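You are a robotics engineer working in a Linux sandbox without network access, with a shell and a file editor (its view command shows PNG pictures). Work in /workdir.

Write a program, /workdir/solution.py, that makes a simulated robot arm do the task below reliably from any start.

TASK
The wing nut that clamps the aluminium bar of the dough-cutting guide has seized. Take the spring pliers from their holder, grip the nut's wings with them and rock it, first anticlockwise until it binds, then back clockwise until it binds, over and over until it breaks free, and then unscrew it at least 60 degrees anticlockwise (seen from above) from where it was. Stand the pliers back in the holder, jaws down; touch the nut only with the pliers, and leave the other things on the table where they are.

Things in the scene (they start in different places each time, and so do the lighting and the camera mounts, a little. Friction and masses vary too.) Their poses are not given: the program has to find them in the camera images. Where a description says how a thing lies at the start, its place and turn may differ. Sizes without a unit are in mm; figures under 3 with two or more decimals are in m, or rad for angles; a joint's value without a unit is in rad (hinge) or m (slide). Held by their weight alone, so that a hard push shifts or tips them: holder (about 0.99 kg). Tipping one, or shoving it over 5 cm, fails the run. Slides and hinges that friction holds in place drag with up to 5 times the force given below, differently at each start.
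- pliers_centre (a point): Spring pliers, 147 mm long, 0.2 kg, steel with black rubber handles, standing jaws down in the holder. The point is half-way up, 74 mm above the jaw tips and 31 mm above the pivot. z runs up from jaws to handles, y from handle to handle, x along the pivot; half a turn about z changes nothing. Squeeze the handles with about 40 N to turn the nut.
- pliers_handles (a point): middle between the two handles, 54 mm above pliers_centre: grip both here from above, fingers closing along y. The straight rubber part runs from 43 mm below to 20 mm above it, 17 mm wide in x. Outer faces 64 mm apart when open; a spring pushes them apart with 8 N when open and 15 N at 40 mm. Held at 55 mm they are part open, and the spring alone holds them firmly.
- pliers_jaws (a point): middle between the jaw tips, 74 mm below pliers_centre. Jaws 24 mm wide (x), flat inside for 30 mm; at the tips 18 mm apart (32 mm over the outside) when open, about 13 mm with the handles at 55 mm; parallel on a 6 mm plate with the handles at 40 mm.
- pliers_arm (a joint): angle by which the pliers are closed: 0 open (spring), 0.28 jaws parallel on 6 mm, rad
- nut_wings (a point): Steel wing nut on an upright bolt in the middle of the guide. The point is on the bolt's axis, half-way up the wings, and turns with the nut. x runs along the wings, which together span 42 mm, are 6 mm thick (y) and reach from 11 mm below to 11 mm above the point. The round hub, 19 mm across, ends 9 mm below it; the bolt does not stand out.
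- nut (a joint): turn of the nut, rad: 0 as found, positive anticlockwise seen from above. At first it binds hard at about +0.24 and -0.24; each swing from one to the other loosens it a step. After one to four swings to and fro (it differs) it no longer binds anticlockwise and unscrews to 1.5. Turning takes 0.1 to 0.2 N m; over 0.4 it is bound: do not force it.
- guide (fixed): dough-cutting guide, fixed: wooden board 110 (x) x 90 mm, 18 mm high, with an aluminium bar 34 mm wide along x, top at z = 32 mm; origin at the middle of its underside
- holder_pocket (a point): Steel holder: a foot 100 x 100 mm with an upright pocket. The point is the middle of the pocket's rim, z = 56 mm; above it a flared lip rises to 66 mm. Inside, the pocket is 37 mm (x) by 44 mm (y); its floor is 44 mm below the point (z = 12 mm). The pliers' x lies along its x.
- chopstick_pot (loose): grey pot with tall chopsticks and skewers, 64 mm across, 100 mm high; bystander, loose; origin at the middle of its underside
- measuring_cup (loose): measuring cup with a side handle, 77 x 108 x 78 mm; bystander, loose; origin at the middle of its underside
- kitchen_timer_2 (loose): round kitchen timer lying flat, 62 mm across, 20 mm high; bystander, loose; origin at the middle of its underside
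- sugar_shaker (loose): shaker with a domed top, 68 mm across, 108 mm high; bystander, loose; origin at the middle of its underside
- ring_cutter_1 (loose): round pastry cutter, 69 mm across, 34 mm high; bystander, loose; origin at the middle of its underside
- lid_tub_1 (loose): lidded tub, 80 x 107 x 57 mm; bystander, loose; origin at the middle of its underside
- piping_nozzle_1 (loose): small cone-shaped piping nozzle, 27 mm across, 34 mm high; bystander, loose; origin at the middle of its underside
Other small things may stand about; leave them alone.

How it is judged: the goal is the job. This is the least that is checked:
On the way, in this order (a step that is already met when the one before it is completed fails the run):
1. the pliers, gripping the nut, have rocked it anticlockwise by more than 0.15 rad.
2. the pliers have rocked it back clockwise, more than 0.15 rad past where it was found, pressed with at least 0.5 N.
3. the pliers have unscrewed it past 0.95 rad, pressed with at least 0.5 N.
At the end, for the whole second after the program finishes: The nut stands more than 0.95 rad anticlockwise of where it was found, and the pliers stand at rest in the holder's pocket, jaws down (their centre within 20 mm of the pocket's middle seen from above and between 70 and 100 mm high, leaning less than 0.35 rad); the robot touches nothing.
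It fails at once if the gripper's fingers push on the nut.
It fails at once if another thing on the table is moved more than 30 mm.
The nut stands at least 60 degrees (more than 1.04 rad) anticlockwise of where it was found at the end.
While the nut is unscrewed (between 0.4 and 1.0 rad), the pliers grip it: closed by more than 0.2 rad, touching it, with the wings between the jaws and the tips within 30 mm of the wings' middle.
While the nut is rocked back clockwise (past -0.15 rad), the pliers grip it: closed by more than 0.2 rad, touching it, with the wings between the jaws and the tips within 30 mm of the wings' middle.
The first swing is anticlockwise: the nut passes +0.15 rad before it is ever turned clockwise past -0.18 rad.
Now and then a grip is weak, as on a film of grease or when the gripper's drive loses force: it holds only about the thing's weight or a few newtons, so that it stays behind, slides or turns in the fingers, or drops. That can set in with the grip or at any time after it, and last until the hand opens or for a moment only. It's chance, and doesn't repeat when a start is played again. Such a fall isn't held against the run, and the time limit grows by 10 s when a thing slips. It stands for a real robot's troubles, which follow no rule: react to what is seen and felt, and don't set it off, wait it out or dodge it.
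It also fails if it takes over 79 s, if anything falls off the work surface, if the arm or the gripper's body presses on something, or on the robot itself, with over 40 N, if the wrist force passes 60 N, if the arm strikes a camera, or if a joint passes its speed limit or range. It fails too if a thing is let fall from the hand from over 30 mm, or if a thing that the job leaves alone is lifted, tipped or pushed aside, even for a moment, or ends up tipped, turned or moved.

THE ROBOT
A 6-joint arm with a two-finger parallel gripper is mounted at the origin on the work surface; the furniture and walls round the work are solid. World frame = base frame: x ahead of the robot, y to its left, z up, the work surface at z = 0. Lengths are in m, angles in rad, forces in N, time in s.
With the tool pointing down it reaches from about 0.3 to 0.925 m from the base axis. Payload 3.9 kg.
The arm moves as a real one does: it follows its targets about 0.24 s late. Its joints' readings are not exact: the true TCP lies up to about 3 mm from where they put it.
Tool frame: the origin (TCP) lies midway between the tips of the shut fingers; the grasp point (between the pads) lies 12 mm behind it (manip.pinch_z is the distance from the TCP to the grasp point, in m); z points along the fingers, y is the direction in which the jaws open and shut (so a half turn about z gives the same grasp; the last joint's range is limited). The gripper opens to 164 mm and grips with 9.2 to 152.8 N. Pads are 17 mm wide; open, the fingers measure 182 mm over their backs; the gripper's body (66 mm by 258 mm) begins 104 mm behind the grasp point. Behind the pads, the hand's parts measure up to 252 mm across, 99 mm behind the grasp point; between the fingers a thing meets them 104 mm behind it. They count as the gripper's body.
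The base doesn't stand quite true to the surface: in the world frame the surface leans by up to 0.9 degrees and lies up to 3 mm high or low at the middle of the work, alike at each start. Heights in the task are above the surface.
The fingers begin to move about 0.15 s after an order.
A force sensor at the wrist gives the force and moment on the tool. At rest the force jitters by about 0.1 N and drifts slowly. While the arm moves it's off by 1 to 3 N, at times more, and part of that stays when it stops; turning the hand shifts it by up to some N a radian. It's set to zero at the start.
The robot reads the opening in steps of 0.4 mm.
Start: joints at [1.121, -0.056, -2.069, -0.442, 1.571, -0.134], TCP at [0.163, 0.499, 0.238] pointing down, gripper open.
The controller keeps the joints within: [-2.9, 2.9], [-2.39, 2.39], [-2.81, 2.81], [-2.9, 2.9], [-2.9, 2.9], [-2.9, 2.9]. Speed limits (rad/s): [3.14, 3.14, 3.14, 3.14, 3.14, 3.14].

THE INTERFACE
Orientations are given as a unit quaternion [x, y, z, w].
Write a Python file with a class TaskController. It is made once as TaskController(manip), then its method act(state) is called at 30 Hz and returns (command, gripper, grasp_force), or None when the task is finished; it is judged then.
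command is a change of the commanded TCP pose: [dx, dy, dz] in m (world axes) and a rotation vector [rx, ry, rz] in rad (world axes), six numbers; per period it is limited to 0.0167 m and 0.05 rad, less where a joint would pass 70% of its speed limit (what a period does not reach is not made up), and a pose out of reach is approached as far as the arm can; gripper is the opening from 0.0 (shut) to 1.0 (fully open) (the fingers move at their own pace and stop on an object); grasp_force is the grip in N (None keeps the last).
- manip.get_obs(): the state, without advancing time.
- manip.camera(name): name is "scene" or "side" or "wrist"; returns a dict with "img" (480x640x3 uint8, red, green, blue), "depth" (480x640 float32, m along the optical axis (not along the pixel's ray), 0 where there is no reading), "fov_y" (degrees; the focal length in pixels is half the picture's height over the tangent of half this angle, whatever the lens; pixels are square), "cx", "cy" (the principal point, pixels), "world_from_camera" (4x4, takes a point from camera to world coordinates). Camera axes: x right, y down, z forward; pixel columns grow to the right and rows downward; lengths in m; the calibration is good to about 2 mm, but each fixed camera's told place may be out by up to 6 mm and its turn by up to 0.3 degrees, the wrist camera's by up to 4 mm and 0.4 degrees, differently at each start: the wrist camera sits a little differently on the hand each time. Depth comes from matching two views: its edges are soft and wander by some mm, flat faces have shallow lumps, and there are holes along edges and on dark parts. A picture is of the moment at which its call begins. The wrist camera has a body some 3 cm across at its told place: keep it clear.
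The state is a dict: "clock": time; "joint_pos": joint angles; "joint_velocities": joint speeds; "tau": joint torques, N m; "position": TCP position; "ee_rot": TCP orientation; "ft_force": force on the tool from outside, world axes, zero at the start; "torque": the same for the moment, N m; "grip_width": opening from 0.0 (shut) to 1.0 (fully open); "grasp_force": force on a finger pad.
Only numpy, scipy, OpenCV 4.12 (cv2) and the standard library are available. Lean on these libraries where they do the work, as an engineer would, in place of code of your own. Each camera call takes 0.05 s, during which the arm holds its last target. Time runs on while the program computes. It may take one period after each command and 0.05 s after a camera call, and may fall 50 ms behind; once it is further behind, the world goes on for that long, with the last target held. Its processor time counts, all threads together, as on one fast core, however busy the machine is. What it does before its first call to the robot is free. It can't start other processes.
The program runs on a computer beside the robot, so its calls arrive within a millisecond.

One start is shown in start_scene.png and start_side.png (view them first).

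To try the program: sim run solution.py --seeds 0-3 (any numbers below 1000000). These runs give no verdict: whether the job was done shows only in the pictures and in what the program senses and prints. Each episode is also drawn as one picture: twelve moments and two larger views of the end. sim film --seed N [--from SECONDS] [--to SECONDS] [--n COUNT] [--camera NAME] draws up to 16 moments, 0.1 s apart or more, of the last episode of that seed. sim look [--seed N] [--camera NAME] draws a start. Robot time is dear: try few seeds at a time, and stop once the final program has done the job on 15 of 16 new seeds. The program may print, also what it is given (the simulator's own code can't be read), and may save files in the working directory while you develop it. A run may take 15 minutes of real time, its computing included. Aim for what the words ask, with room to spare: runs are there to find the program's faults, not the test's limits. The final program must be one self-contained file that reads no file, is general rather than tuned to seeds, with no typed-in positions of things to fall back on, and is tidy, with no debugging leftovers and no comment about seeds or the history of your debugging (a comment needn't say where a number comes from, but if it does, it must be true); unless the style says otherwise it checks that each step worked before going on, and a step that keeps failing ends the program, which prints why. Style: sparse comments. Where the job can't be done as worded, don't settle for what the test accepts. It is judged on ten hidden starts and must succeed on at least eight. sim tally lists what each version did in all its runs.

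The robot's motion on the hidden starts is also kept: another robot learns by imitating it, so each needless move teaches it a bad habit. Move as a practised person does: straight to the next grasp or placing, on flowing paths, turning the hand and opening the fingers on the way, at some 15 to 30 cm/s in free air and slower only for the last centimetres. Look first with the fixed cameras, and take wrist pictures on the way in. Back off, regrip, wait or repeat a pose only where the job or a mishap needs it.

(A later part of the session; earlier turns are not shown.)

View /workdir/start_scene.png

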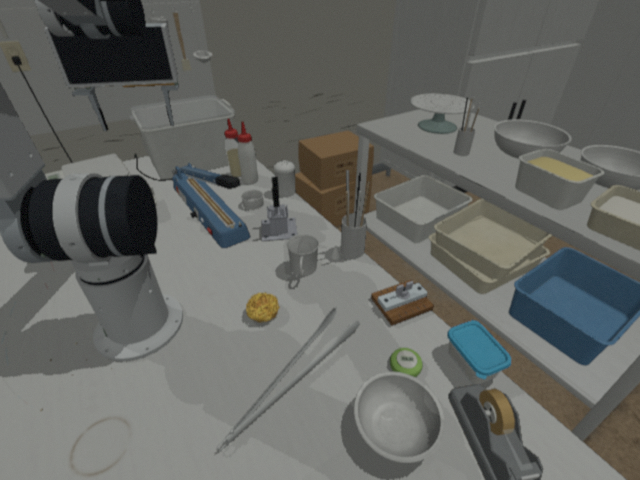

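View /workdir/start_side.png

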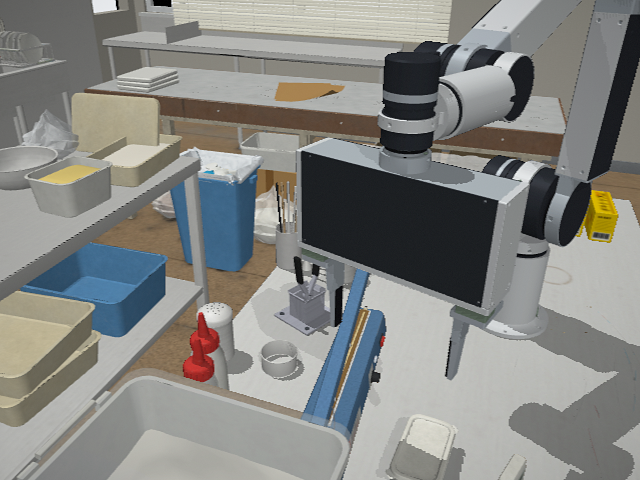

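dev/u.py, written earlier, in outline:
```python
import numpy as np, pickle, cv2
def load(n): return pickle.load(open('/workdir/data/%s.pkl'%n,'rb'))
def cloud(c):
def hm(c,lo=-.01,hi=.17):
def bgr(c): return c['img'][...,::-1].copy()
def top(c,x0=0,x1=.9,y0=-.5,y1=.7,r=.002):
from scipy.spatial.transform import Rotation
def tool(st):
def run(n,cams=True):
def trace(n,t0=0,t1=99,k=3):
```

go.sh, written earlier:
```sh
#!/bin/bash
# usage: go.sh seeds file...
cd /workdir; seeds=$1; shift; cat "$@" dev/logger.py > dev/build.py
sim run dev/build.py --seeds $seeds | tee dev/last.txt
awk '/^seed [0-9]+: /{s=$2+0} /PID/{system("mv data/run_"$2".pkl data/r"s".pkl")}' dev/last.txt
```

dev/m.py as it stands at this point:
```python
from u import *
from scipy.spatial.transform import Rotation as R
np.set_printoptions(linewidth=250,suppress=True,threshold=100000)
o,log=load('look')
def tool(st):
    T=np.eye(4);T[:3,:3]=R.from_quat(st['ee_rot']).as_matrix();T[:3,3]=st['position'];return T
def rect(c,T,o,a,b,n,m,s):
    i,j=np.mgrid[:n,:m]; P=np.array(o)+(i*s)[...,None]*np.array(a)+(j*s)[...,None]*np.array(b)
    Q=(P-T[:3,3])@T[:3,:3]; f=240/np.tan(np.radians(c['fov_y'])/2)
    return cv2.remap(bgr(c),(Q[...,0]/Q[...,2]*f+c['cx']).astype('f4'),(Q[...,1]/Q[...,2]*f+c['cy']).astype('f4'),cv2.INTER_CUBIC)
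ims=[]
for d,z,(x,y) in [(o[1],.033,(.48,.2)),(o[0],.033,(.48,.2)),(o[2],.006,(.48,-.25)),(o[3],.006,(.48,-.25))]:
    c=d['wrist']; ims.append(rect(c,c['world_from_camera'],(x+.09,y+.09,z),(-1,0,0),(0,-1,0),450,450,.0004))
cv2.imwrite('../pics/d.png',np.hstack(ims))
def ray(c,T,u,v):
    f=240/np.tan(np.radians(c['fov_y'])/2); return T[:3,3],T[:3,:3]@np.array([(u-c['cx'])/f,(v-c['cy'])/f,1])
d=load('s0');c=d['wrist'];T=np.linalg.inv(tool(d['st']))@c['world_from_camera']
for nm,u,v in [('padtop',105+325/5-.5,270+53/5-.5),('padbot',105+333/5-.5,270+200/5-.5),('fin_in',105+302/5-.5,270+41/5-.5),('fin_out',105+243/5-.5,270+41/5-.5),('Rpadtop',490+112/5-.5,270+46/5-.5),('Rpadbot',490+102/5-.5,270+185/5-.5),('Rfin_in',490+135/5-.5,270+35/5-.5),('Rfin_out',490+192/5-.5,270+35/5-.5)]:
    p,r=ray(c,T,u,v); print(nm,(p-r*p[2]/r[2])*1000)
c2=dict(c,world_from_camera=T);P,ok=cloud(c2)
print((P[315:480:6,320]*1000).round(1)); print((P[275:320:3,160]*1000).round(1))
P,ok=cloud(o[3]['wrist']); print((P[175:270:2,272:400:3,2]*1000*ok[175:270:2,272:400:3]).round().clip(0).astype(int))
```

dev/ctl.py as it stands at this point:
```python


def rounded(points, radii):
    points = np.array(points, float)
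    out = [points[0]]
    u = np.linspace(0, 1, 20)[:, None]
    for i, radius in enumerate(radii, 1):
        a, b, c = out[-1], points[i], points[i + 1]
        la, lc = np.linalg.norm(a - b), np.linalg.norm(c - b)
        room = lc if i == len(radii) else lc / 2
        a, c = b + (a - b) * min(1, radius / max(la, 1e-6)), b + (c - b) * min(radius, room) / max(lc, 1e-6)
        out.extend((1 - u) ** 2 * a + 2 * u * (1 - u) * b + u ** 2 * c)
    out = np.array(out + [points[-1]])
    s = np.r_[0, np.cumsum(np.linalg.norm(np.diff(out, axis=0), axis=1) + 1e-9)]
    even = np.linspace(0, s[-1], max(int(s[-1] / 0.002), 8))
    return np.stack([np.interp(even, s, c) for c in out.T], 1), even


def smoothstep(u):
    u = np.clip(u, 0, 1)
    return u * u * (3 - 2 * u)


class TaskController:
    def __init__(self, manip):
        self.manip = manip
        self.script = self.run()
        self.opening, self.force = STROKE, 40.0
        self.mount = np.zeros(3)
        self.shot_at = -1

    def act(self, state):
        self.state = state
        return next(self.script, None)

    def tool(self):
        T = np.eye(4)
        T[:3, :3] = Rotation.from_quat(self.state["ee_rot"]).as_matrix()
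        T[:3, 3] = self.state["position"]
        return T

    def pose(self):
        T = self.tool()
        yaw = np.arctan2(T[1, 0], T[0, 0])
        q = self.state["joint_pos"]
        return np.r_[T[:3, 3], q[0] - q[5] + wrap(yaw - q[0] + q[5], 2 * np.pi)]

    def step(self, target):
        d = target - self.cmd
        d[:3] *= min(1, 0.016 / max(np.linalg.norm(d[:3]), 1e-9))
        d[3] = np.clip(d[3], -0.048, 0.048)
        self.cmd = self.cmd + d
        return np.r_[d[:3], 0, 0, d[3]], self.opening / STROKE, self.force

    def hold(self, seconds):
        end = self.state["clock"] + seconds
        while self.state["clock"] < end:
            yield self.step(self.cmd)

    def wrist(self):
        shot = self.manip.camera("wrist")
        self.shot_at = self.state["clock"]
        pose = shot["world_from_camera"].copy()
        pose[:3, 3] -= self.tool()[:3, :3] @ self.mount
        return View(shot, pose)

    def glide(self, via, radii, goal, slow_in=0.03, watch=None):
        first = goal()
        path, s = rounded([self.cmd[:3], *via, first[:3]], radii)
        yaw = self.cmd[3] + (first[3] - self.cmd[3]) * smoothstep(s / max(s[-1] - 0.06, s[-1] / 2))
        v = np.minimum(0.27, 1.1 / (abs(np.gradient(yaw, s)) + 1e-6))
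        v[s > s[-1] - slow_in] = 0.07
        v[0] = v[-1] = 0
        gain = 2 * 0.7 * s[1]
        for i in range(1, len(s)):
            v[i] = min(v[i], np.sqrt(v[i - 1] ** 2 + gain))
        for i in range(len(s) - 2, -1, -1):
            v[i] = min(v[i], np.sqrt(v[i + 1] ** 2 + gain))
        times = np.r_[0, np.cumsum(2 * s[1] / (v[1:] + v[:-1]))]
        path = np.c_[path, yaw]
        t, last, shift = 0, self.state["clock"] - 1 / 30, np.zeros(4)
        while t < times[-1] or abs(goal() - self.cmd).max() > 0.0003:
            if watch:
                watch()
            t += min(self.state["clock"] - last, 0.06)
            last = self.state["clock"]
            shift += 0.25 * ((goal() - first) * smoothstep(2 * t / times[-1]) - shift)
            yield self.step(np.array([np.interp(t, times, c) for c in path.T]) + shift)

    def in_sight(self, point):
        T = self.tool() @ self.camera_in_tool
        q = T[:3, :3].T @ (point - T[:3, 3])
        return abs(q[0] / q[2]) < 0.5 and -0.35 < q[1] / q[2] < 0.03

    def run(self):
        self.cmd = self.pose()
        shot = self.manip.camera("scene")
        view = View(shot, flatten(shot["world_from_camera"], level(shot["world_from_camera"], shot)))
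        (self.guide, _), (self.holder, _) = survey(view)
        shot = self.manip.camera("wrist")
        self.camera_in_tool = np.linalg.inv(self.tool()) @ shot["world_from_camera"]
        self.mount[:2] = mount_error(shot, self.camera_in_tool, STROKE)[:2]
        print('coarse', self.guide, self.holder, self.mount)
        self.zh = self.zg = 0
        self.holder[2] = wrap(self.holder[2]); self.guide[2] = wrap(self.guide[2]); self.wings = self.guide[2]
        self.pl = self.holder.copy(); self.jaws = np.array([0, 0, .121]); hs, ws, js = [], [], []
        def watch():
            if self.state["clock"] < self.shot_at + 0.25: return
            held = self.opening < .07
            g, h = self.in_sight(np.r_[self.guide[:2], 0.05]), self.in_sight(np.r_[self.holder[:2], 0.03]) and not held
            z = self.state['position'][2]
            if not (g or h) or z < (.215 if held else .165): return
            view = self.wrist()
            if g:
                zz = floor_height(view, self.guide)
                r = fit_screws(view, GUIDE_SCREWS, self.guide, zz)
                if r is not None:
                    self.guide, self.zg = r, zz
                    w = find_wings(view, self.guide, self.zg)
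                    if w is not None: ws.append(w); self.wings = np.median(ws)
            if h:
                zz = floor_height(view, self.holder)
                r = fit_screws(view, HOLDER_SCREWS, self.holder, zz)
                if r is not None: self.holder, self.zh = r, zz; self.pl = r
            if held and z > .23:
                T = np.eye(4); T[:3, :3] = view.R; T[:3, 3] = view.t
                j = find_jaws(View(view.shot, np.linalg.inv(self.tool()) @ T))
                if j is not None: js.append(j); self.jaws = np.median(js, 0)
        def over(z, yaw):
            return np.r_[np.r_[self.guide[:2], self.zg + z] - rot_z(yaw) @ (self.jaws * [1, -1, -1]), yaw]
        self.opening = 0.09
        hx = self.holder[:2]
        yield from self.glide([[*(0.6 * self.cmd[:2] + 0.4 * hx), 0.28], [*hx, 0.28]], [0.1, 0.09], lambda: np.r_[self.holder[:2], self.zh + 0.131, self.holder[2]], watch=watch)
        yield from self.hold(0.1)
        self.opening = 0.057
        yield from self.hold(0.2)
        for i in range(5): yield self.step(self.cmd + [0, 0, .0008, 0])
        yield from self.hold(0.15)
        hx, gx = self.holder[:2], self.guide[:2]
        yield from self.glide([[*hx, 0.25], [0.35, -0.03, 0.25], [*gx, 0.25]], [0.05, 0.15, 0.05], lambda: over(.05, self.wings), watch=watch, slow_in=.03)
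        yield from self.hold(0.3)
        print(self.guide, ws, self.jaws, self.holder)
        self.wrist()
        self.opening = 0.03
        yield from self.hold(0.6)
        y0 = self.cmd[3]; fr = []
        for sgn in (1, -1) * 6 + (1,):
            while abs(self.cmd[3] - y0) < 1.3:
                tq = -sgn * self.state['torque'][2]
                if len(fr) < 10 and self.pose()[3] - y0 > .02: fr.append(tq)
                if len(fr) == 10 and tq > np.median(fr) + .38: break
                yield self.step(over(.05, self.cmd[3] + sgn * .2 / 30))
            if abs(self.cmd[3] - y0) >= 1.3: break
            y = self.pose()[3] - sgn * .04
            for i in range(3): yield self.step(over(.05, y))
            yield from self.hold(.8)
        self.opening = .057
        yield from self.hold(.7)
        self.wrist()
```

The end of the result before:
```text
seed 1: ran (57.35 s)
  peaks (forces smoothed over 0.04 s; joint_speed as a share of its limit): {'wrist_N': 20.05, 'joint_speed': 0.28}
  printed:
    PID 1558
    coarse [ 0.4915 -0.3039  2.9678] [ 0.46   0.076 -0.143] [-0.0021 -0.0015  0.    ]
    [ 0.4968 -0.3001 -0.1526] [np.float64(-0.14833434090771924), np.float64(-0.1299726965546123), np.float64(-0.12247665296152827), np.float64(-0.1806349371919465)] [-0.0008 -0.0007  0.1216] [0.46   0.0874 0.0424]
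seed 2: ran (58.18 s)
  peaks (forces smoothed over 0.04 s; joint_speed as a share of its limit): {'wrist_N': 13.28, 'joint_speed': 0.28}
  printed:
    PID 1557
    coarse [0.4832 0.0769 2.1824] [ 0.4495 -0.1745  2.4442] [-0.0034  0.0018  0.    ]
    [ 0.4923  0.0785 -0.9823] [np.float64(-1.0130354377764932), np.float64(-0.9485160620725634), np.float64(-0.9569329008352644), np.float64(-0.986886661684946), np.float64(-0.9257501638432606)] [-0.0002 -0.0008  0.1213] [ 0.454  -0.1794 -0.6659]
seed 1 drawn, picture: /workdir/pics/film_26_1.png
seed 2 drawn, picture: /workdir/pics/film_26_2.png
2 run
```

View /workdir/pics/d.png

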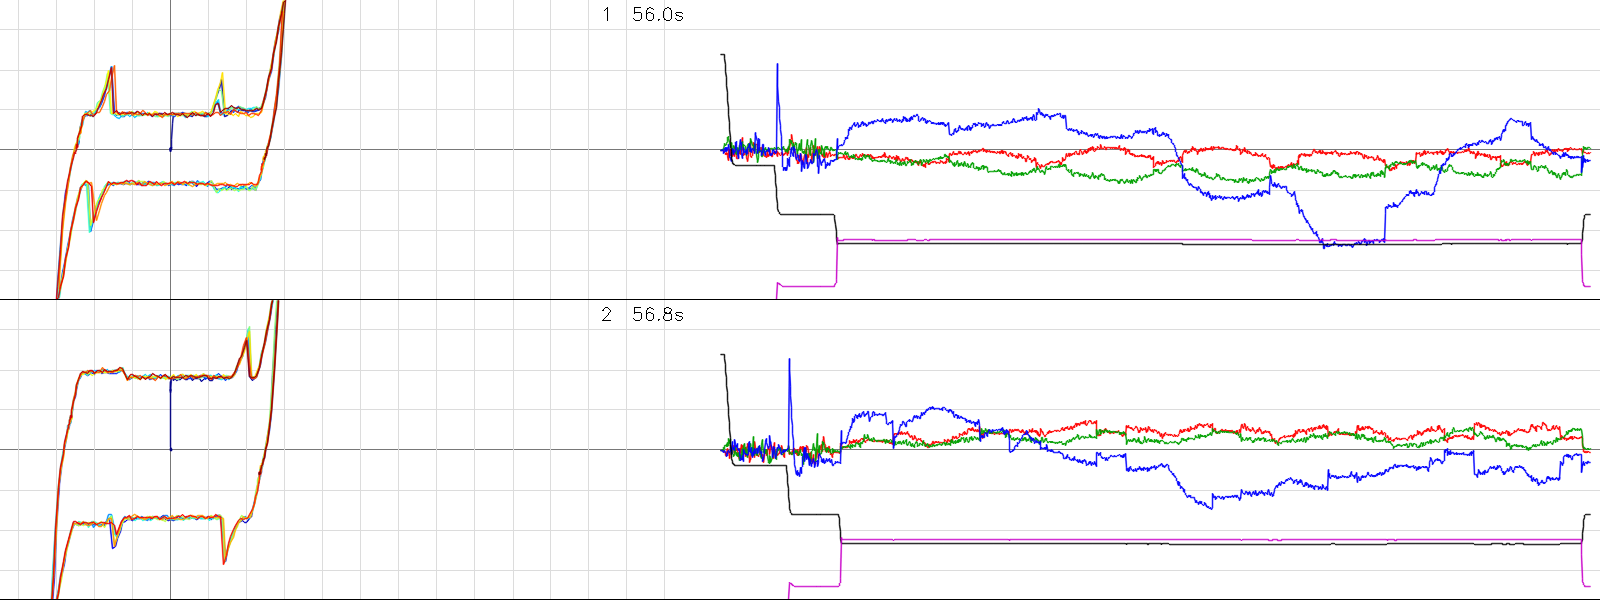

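```bash
cd /workdir/dev; cat > sw.py <<'E'
from u import *
import sys
cols=[]
for n in sys.argv[1:]:
    S=[s for s in run(n,False)[1] if s[2]<.045]
    yaw=np.unwrap([np.arctan2(*tool(s[0])[1::-1,0]) for s in S]);yaw-=yaw[0]
    tz=np.array([s[0]['torque'][2] for s in S]);F=np.array([s[0]['ft_force'] for s in S]);z=np.array([s[0]['position'][2] for s in S])
    from scipy.signal import find_peaks
    e=np.sort(np.r_[0,find_peaks(yaw,prominence=.1)[0],find_peaks(-yaw,prominence=.1)[0],len(yaw)-1])
    im=np.full((1300,900,3),255,'u1')
    for a in np.arange(-.3,.31,.05): x=int(450+a*1200);cv2.line(im,(x,0),(x,1300),(225,)*3 if abs(a)>.01 else (120,)*3)
    for k,(a,b) in enumerate(zip(e,e[1:])):
        sg=np.sign(yaw[b]-yaw[a]);T=-sg*tz[a:b];T=T-np.median(T);y=90+k*98
        cv2.line(im,(0,y),(900,y),(200,)*3)
        cv2.polylines(im,[np.c_[450+yaw[a:b]*1200,y-np.clip(T,-.05,.4)*300].astype('i4')],False,(0,0,220) if sg>0 else (220,0,0),1,cv2.LINE_AA)
        cv2.polylines(im,[np.c_[450+yaw[a:b]*1200,y-30-(F[a:b,2]-np.median(F[a:b,2]))*5].astype('i4')],False,(0,160,0),1,cv2.LINE_AA)
        cv2.putText(im,'Fz %.0f z %.1f'%(np.median(F[a:b,2]),1e3*np.median(z[a:b])),(460,y-50),0,.5,(0,0,0))
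    cols.append(im)
cv2.imwrite('../pics/d.png',np.hstack(cols))
E
python3 sw.py 1 2
```

View /workdir/pics/d.png

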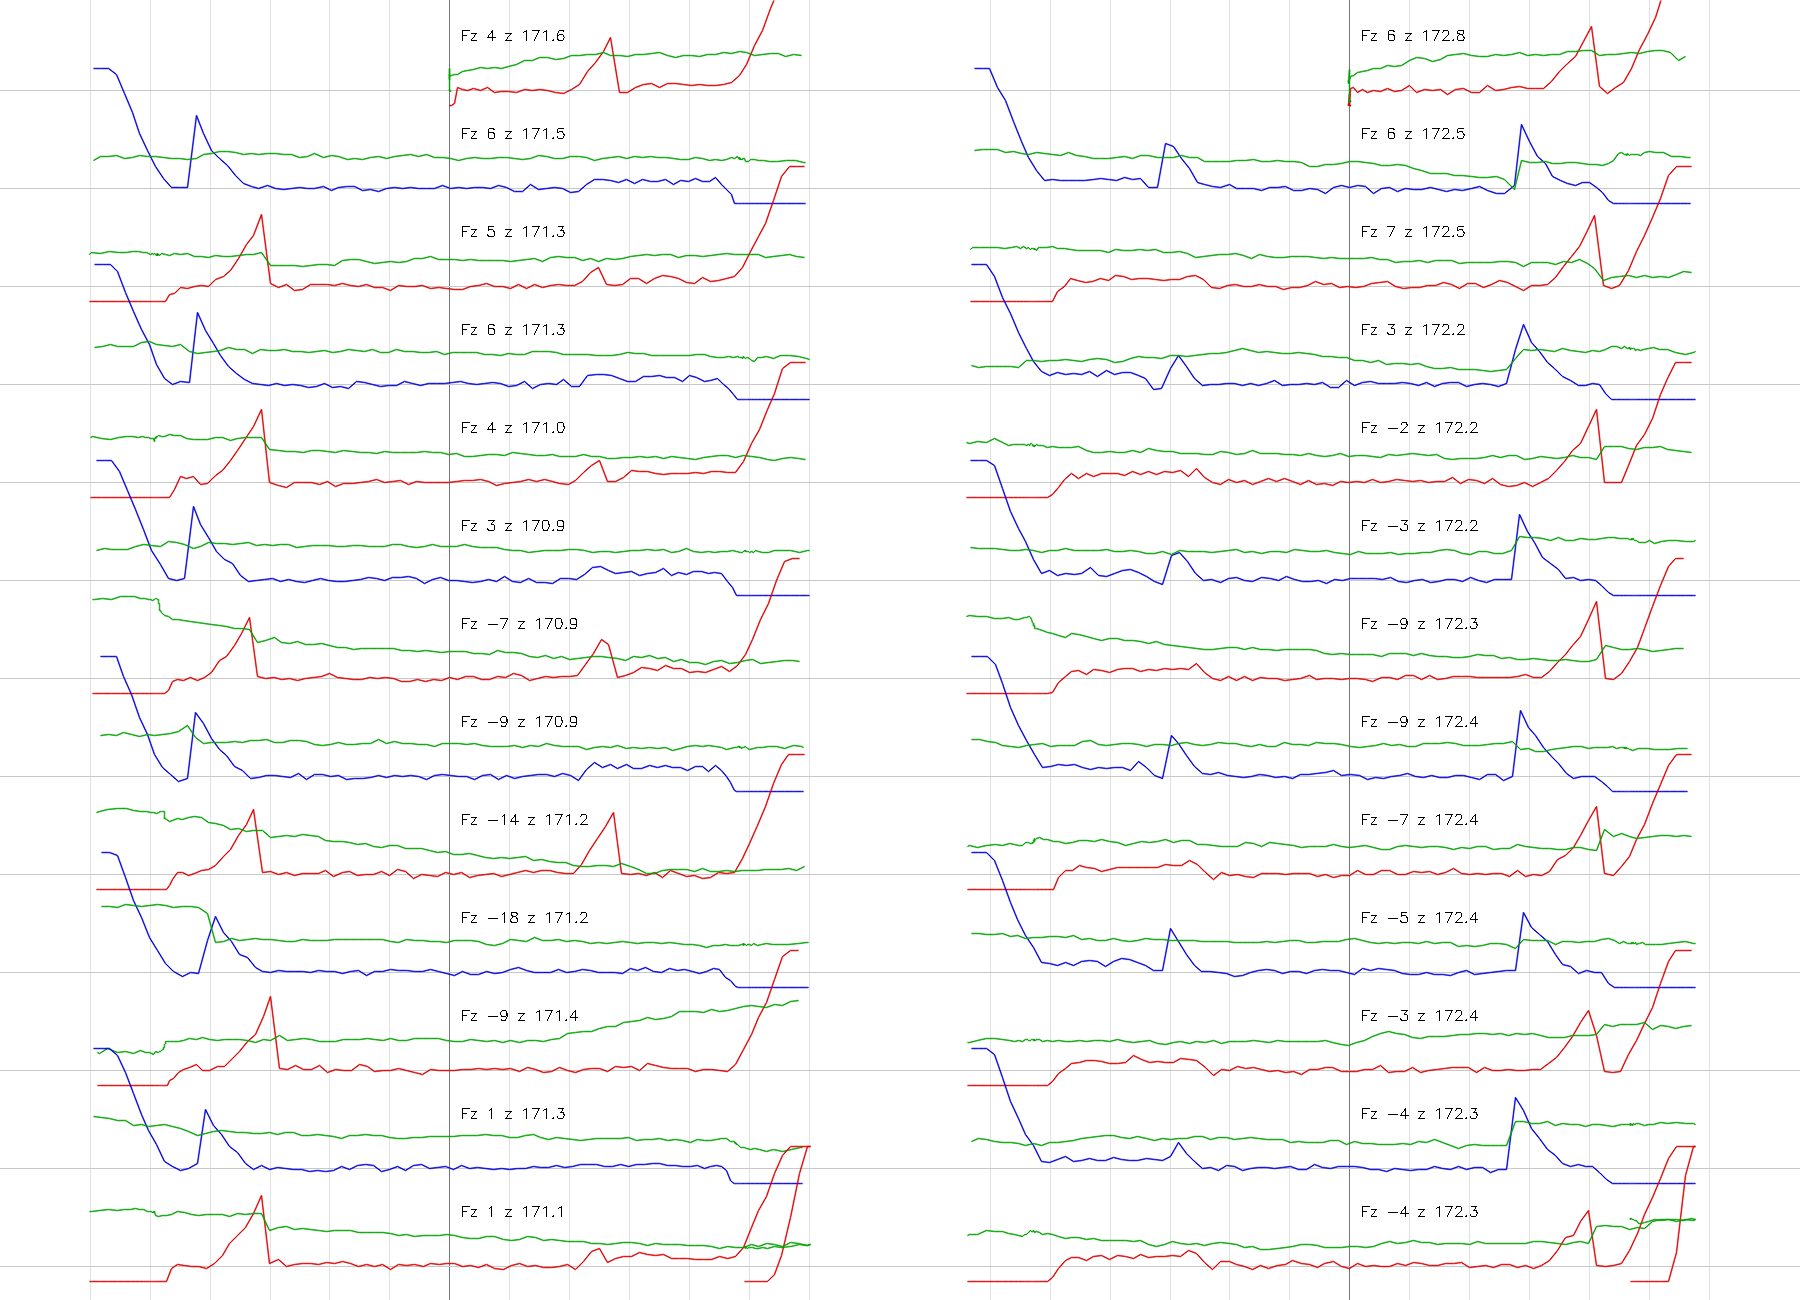

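```bash
cd /workdir/dev; python3 - <<'E'
s=open('ctl.py').read()
s=s[:s.index('        y0 = self.cmd[3]')]
end='''        self.opening = .057
        yield from self.hold(.5)
'''
open('ctlA.py','w').write(s+'''        y0 = self.cmd[3]; fr = []
        for sgn in (1, -1) * 4 + (1,):
            n = 0
            while abs(self.cmd[3] - y0) < .6:
                tq = -sgn * self.state['torque'][2]; a = sgn * (self.pose()[3] - y0)
                if len(fr) < 10 and a > .02: fr.append(tq)
                if len(fr) == 10 and tq > np.median(fr) + .07 and a > 0:
                    y = self.pose()[3] + sgn * .006
                    yield self.step(over(.05, y)); yield from self.hold(1.0)
                    if -sgn * self.state['torque'][2] > np.median(fr) + .04: break
                yield self.step(over(.05, self.cmd[3] + sgn * (.3 if a < .02 else .1) / 30))
            if abs(self.cmd[3] - y0) >= .6: break
'''+end)
open('ctlB.py','w').write(s+'''        y0 = self.cmd[3]
        for i in range(54 * 5):
            yield self.step(over(.05, y0 + .30 * np.sin(i / 54 * 2 * np.pi)))
        while self.cmd[3] - y0 < .6 and self.state['torque'][2] > -.6:
            yield self.step(over(.05, self.cmd[3] + .2 / 30))
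'''+end)
E
./go.sh 1 dev/percep.py dev/ctlA.py | head -2; rm -rf ../data/rA; mv ../data/r1 ../data/rA;  ./go.sh 1 dev/percep.py dev/ctlB.py | head -2; rm -rf ../data/rB; mv ../data/r1 ../data/rB; python3 sw.py A B; python3 -c "
from u import *
S=[s for s in run('A',False)[1] if s[2]<.045];y0=S[0][1][3]
for s in S[:330:5]: print('%.2f %.3f %.3f %.2f'%(s[0]['clock'],s[1][3]-y0,np.arctan2(*tool(s[0])[1::-1,0])-y0,s[0]['torque'][2]),end=' | ')"
```

View /workdir/pics/d.png

```text
seed 1: ran (52.3 s)
  peaks (forces smoothed over 0.04 s; joint_speed as a share of its limit): {'wrist_N': 11.97, 'joint_speed': 0.28}
seed 1: ran (20.4 s)
  peaks (forces smoothed over 0.04 s; joint_speed as a share of its limit): {'wrist_N': 11.97, 'joint_speed': 0.3}
7.15 0.000 0.000 -0.01 | 7.37 0.000 -0.000 -0.01 | 7.53 0.000 -0.000 -0.01 | 7.70 0.000 -0.000 0.01 | 7.87 0.040 0.000 -0.02 | 8.03 0.083 0.023 -0.18 | 8.20 0.100 0.061 -0.17 | 8.37 0.117 0.087 -0.18 | 8.53 0.133 0.106 -0.19 | 8.70 0.126 0.123 -0.27 | 8.87 0.126 0.129 -0.14 | 9.03 0.126 0.128 -0.11 | 9.20 0.126 0.128 -0.09 | 9.37 0.126 0.127 -0.08 | 9.53 0.126 0.127 -0.08 | 9.70 0.129 0.127 -0.07 | 9.87 0.146 0.128 -0.10 | 10.03 0.163 0.138 -0.20 | 10.20 0.179 0.153 -0.19 | 10.37 0.196 0.170 -0.19 | 10.53 0.213 0.186 -0.19 | 10.70 0.229 0.203 -0.18 | 10.87 0.246 0.219 -0.19 | 11.03 0.263 0.236 -0.20 | 11.20 0.252 0.252 -0.30 | 11.37 0.252 0.255 -0.32 | 11.53 0.252 0.253 -0.25 | 11.70 0.252 0.253 -0.24 | 11.87 0.252 0.252 -0.23 | 12.03 0.252 0.252 -0.24 | 12.20 0.232 0.252 -0.23 | 12.37 0.182 0.243 0.07 | 12.53 0.132 0.207 0.20 | 12.70 0.082 0.161 0.19 | 12.87 0.032 0.112 0.20 | 13.03 -0.018 0.062 0.17 | 13.20 -0.068 0.012 0.17 | 13.37 -0.105 -0.038 0.16 | 13.53 -0.122 -0.081 0.17 | 13.70 -0.138 -0.107 0.17 | 13.87 -0.155 -0.126 0.17 | 14.03 -0.172 -0.143 0.17 | 14.20 -0.188 -0.160 0.16 | 14.37 -0.205 -0.176 0.19 | 14.53 -0.222 -0.193 0.24 | 14.70 -0.202 -0.205 0.32 | 14.87 -0.202 -0.203 0.25 | 15.03 -0.202 -0.201 0.19 | 15.20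 -0.202 -0.201 0.18 | 15.37 -0.202 -0.201 0.17 | 15.53 -0.202 -0.201 0.18 | 15.70 -0.215 -0.201 0.17 | 15.87 -0.211 -0.207 0.30 | 16.03 -0.211 -0.211 0.14 | 16.20 -0.211 -0.211 0.12 | 16.37 -0.211 -0.210 0.09 | 16.53 -0.211 -0.210 0.10 | 16.70 -0.211 -0.210 0.09 | 16.87 -0.214 -0.210 0.09 | 17.03 -0.231 -0.210 0.11 | 17.20 -0.247 -0.221 0.17 | 17.37 -0.264 -0.236 0.19 | 17.53 -0.255 -0.252 0.29 | 17.70 -0.255 -0.257 0.33 | 17.87 -0.255 -0.255 0.25 | 18.03 -0.255 -0.254 0.21 |
```

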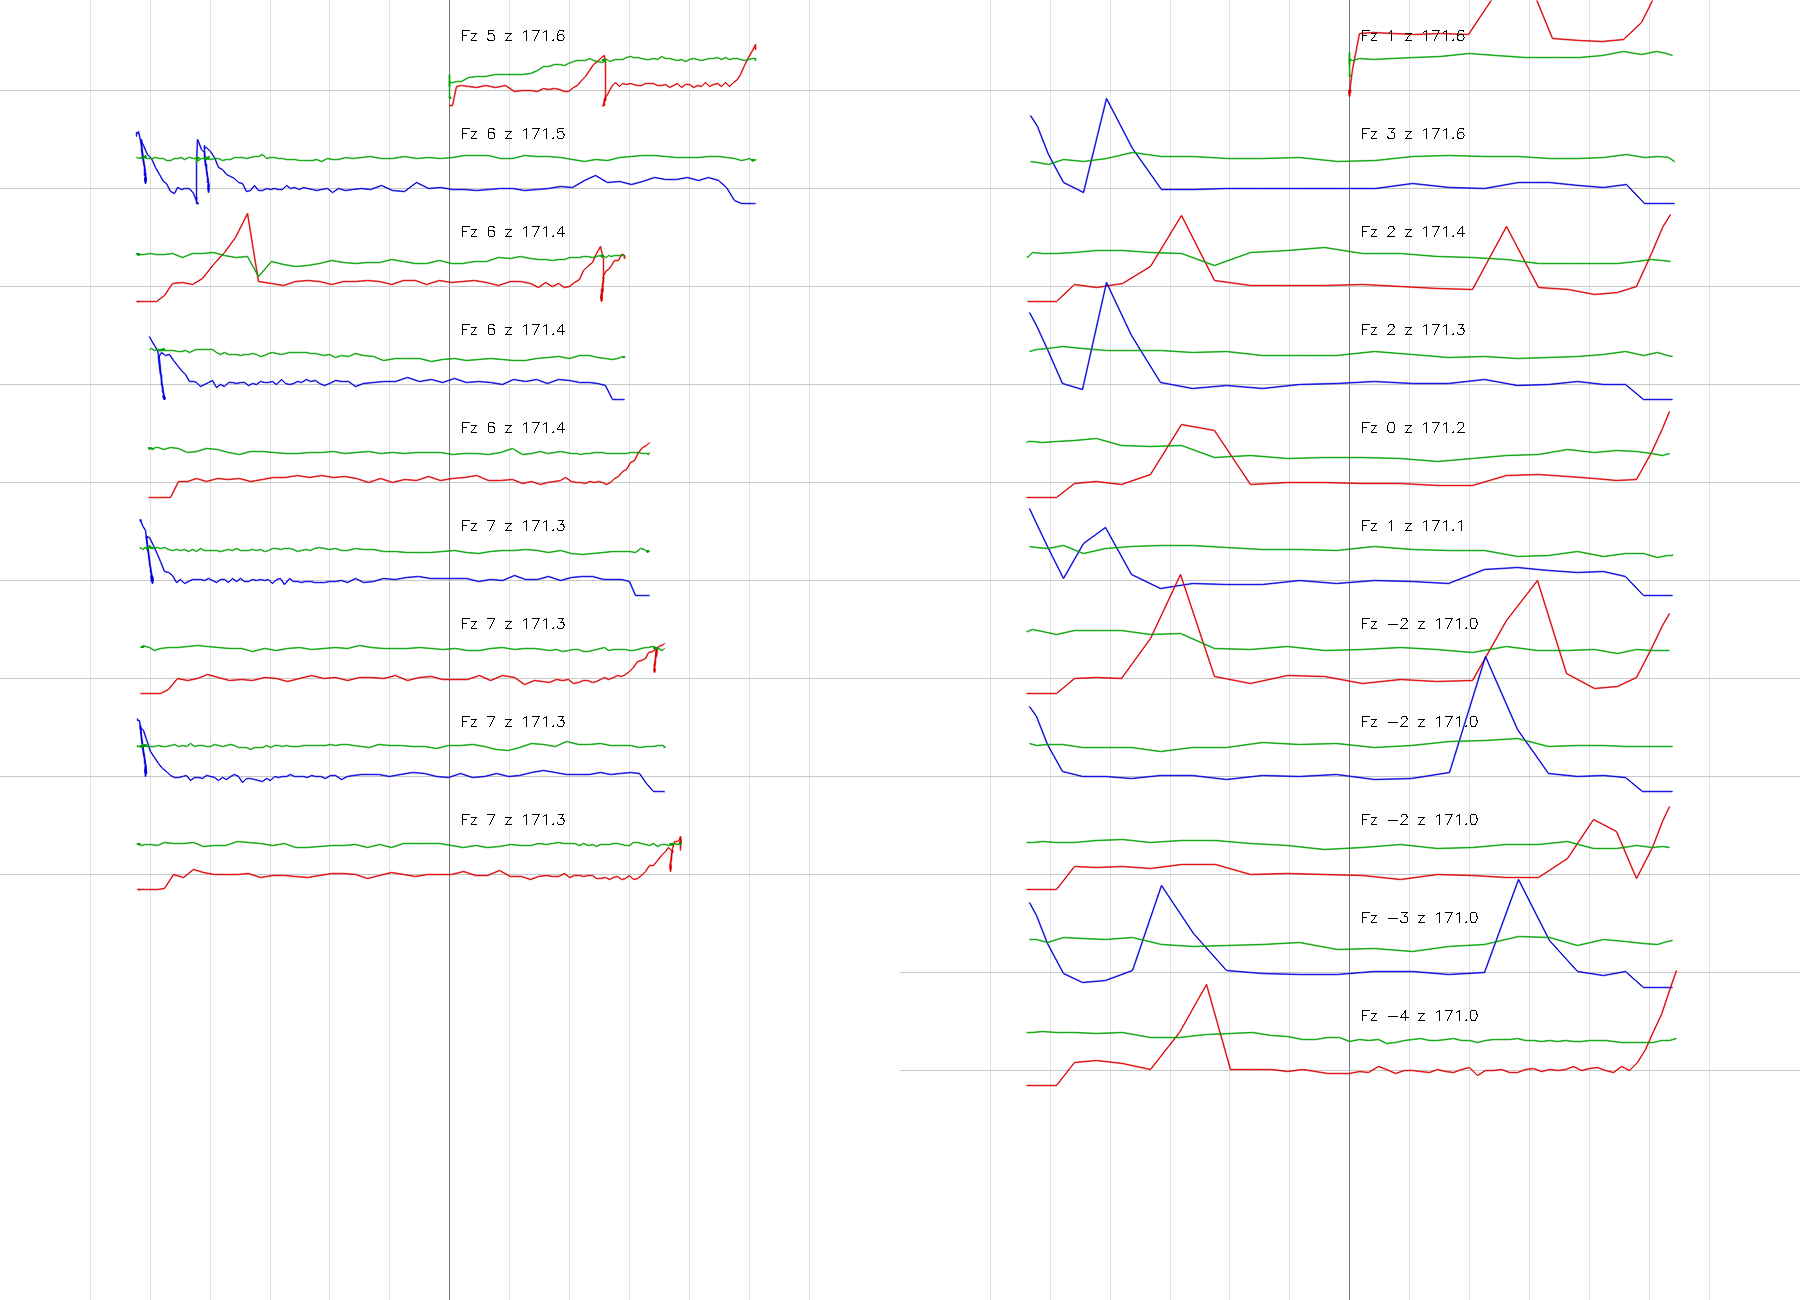

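```bash
cd /workdir/dev; python3 - <<'E'
s=open('ctl.py').read()
s=s[:s.index('        y0 = self.cmd[3]')]
open('ctlC.py','w').write(s+'''        y0 = self.cmd[3]; fr = []
        for sgn, lim in zip((1, -1, 1, -1, 1), (.15, .15, .19, .19, .19)):
            t0 = None
            while abs(self.cmd[3] - y0) < .5:
                tq = -sgn * self.state['torque'][2]; a = sgn * (self.pose()[3] - y0)
                if len(fr) < 10 and a > .01: fr.append(tq)
                lead = .03 if a > 0 else .08
                if len(fr) == 10 and a > 0:
                    lead = np.clip((np.median(fr) + lim - tq) / 8, -.02, .03)
                    if t0 is None and lead < .005: t0 = self.state['clock']
                    if t0 and self.state['clock'] > t0 + 6 or .245 < a and lead < .005: break
                yield self.step(over(.05, self.pose()[3] + sgn * lead))
            if abs(self.cmd[3] - y0) >= .5: break
        self.opening = .057
        yield from self.hold(.5)
''')
E
./go.sh 1-2 dev/percep.py dev/ctlC.py | grep -A1 ^seed; cat > tt.py <<'E'
from u import *
import sys
ims=[]
for n in sys.argv[1:]:
    S=[s for s in run(n,False)[1] if s[2]<.045]
    t=np.array([s[0]['clock'] for s in S]);t-=t[0]
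    yaw=np.unwrap([np.arctan2(*tool(s[0])[1::-1,0]) for s in S]);yaw-=yaw[0]
    tz=np.array([s[0]['torque'][2] for s in S])
    im=np.full((560,1800,3),255,'u1');k=1790/t[-1]
    for a in np.arange(-.3,.31,.05): y=int(280-a*850);cv2.line(im,(0,y),(1800,y),(225,)*3 if abs(a)>.01 else (120,)*3)
    for a in range(int(t[-1])+1): cv2.line(im,(int(a*k),0),(int(a*k),560),(235,)*3)
    cv2.polylines(im,[np.c_[t*k,280-yaw*850].astype('i4')],False,(0,0,0),1,cv2.LINE_AA)
    cv2.polylines(im,[np.c_[t*k,280+tz*425].astype('i4')],False,(0,0,255),1,cv2.LINE_AA)
    cv2.putText(im,n,(10,20),0,.7,(0,0,0));im[-2:]=0;ims.append(im)
cv2.imwrite('../pics/d.png',np.vstack(ims))
E
python3 tt.py 1 2
```

View /workdir/pics/d.png

```text
seed 1: ran (31.43 s)
  peaks (forces smoothed over 0.04 s; joint_speed as a share of its limit): {'wrist_N': 11.97, 'joint_speed': 0.28}
--
seed 2: ran (31.27 s)
  peaks (forces smoothed over 0.04 s; joint_speed as a share of its limit): {'wrist_N': 13.28, 'joint_speed': 0.28}
--
seed 1 drawn, picture: /workdir/pics/film_30_1.png
seed 2 drawn, picture: /workdir/pics/film_30_2.png
2 run
```

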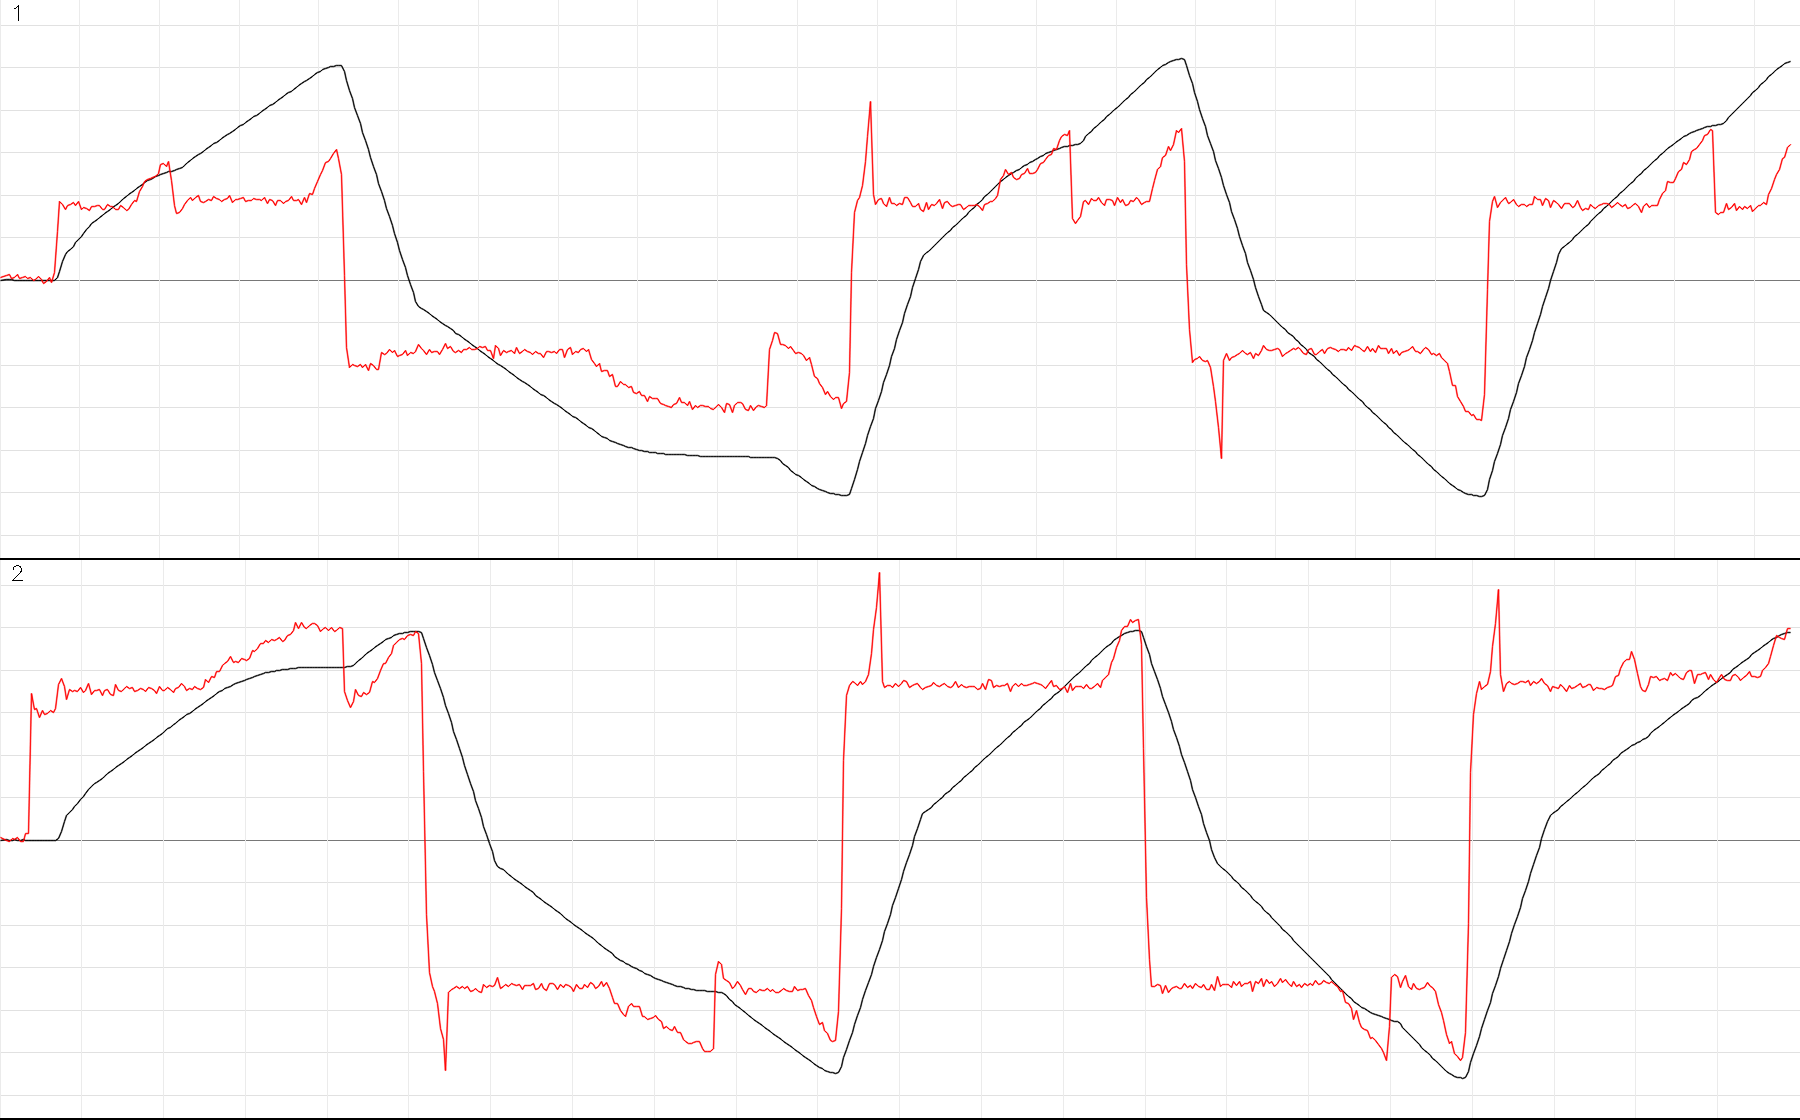

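```bash
cd /workdir/dev; python3 - <<'E'
s=open('ctl.py').read()
s=s[:s.index('        y0 = self.cmd[3]')]
open('ctlD.py','w').write(s+'''        y0 = self.cmd[3]; fr = []
        for sgn in (1, -1, 1):
            while abs(self.cmd[3] - y0) < .5:
                tq = -sgn * self.state['torque'][2]; a = sgn * (self.pose()[3] - y0)
                if len(fr) < 6 and a > .01: fr.append(tq)
                if len(fr) == 6 and tq > np.median(fr) + (.2 if a > .24 else .38) and a > 0: break
                yield self.step(over(.05, self.cmd[3] + sgn * .25 / 30))
            if abs(self.cmd[3] - y0) >= .5: break
            y = self.pose()[3] - sgn * .04
            for i in range(3): yield self.step(over(.05, y))
        self.opening = .057
        yield from self.hold(.5)
''')
open('ctlE.py','w').write(s+'''        y0 = self.cmd[3]; fr = []
        for k in range(16):
            lead = (.03, .06, .12, .03)[k // 4]
            while True:
                tq = -self.state['torque'][2]; a = self.pose()[3] - y0
                if len(fr) < 6 and a > .01: fr.append(tq)
                if len(fr) == 6 and tq > np.median(fr) + {.03: .1, .06: .07, .12: .04}[lead] or a > .4: break
                yield self.step(over(.05, self.pose()[3] + lead))
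            if a > .4: break
            y = self.pose()[3] - .09
            while self.pose()[3] > y + .02: yield self.step(over(.05, y - .03))
        self.opening = .057
        yield from self.hold(.5)
''')
E
./go.sh 2 dev/percep.py dev/ctlE.py | grep -A1 ^seed; rm -rf ../data/rE; mv ../data/r2 ../data/rE; python3 tt.py E; mv ../pics/d.png ../pics/e.png; ./go.sh 3-7 dev/percep.py dev/ctlD.py | grep -A1 ^seed; python3 -c "
from u import *
plot([3,4,5,6,7])"
```

View /workdir/pics/d.png

View /workdir/pics/e.png

```text
seed 2: ran (27.67 s)
  peaks (forces smoothed over 0.04 s; joint_speed as a share of its limit): {'wrist_N': 13.28, 'joint_speed': 0.28}
--
seed 2 drawn, picture: /workdir/pics/film_31_2.png
1 run
seed 3: ran (16.08 s)
  peaks (forces smoothed over 0.04 s; joint_speed as a share of its limit): {'wrist_N': 13.22, 'joint_speed': 0.33}
--
seed 4: ran (16.18 s)
  peaks (forces smoothed over 0.04 s; joint_speed as a share of its limit): {'wrist_N': 10.74, 'joint_speed': 0.37}
--
seed 5: ran (16.97 s)
  peaks (forces smoothed over 0.04 s; joint_speed as a share of its limit): {'wrist_N': 12.33, 'joint_speed': 0.25}
--
seed 6: ran (16.62 s)
  peaks (forces smoothed over 0.04 s; joint_speed as a share of its limit): {'wrist_N': 10.88, 'joint_speed': 0.26}
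--
seed 7: ran (15.62 s)
  peaks (forces smoothed over 0.04 s; joint_speed as a share of its limit): {'wrist_N': 12.1, 'joint_speed': 0.49}
--
seed 3 drawn, picture: /workdir/pics/film_36_3.png
seed 4 drawn, picture: /workdir/pics/film_36_4.png
seed 5 drawn, picture: /workdir/pics/film_36_5.png
seed 6 drawn, picture: /workdir/pics/film_36_6.png
seed 7 drawn, picture: /workdir/pics/film_36_7.png
5 run
```

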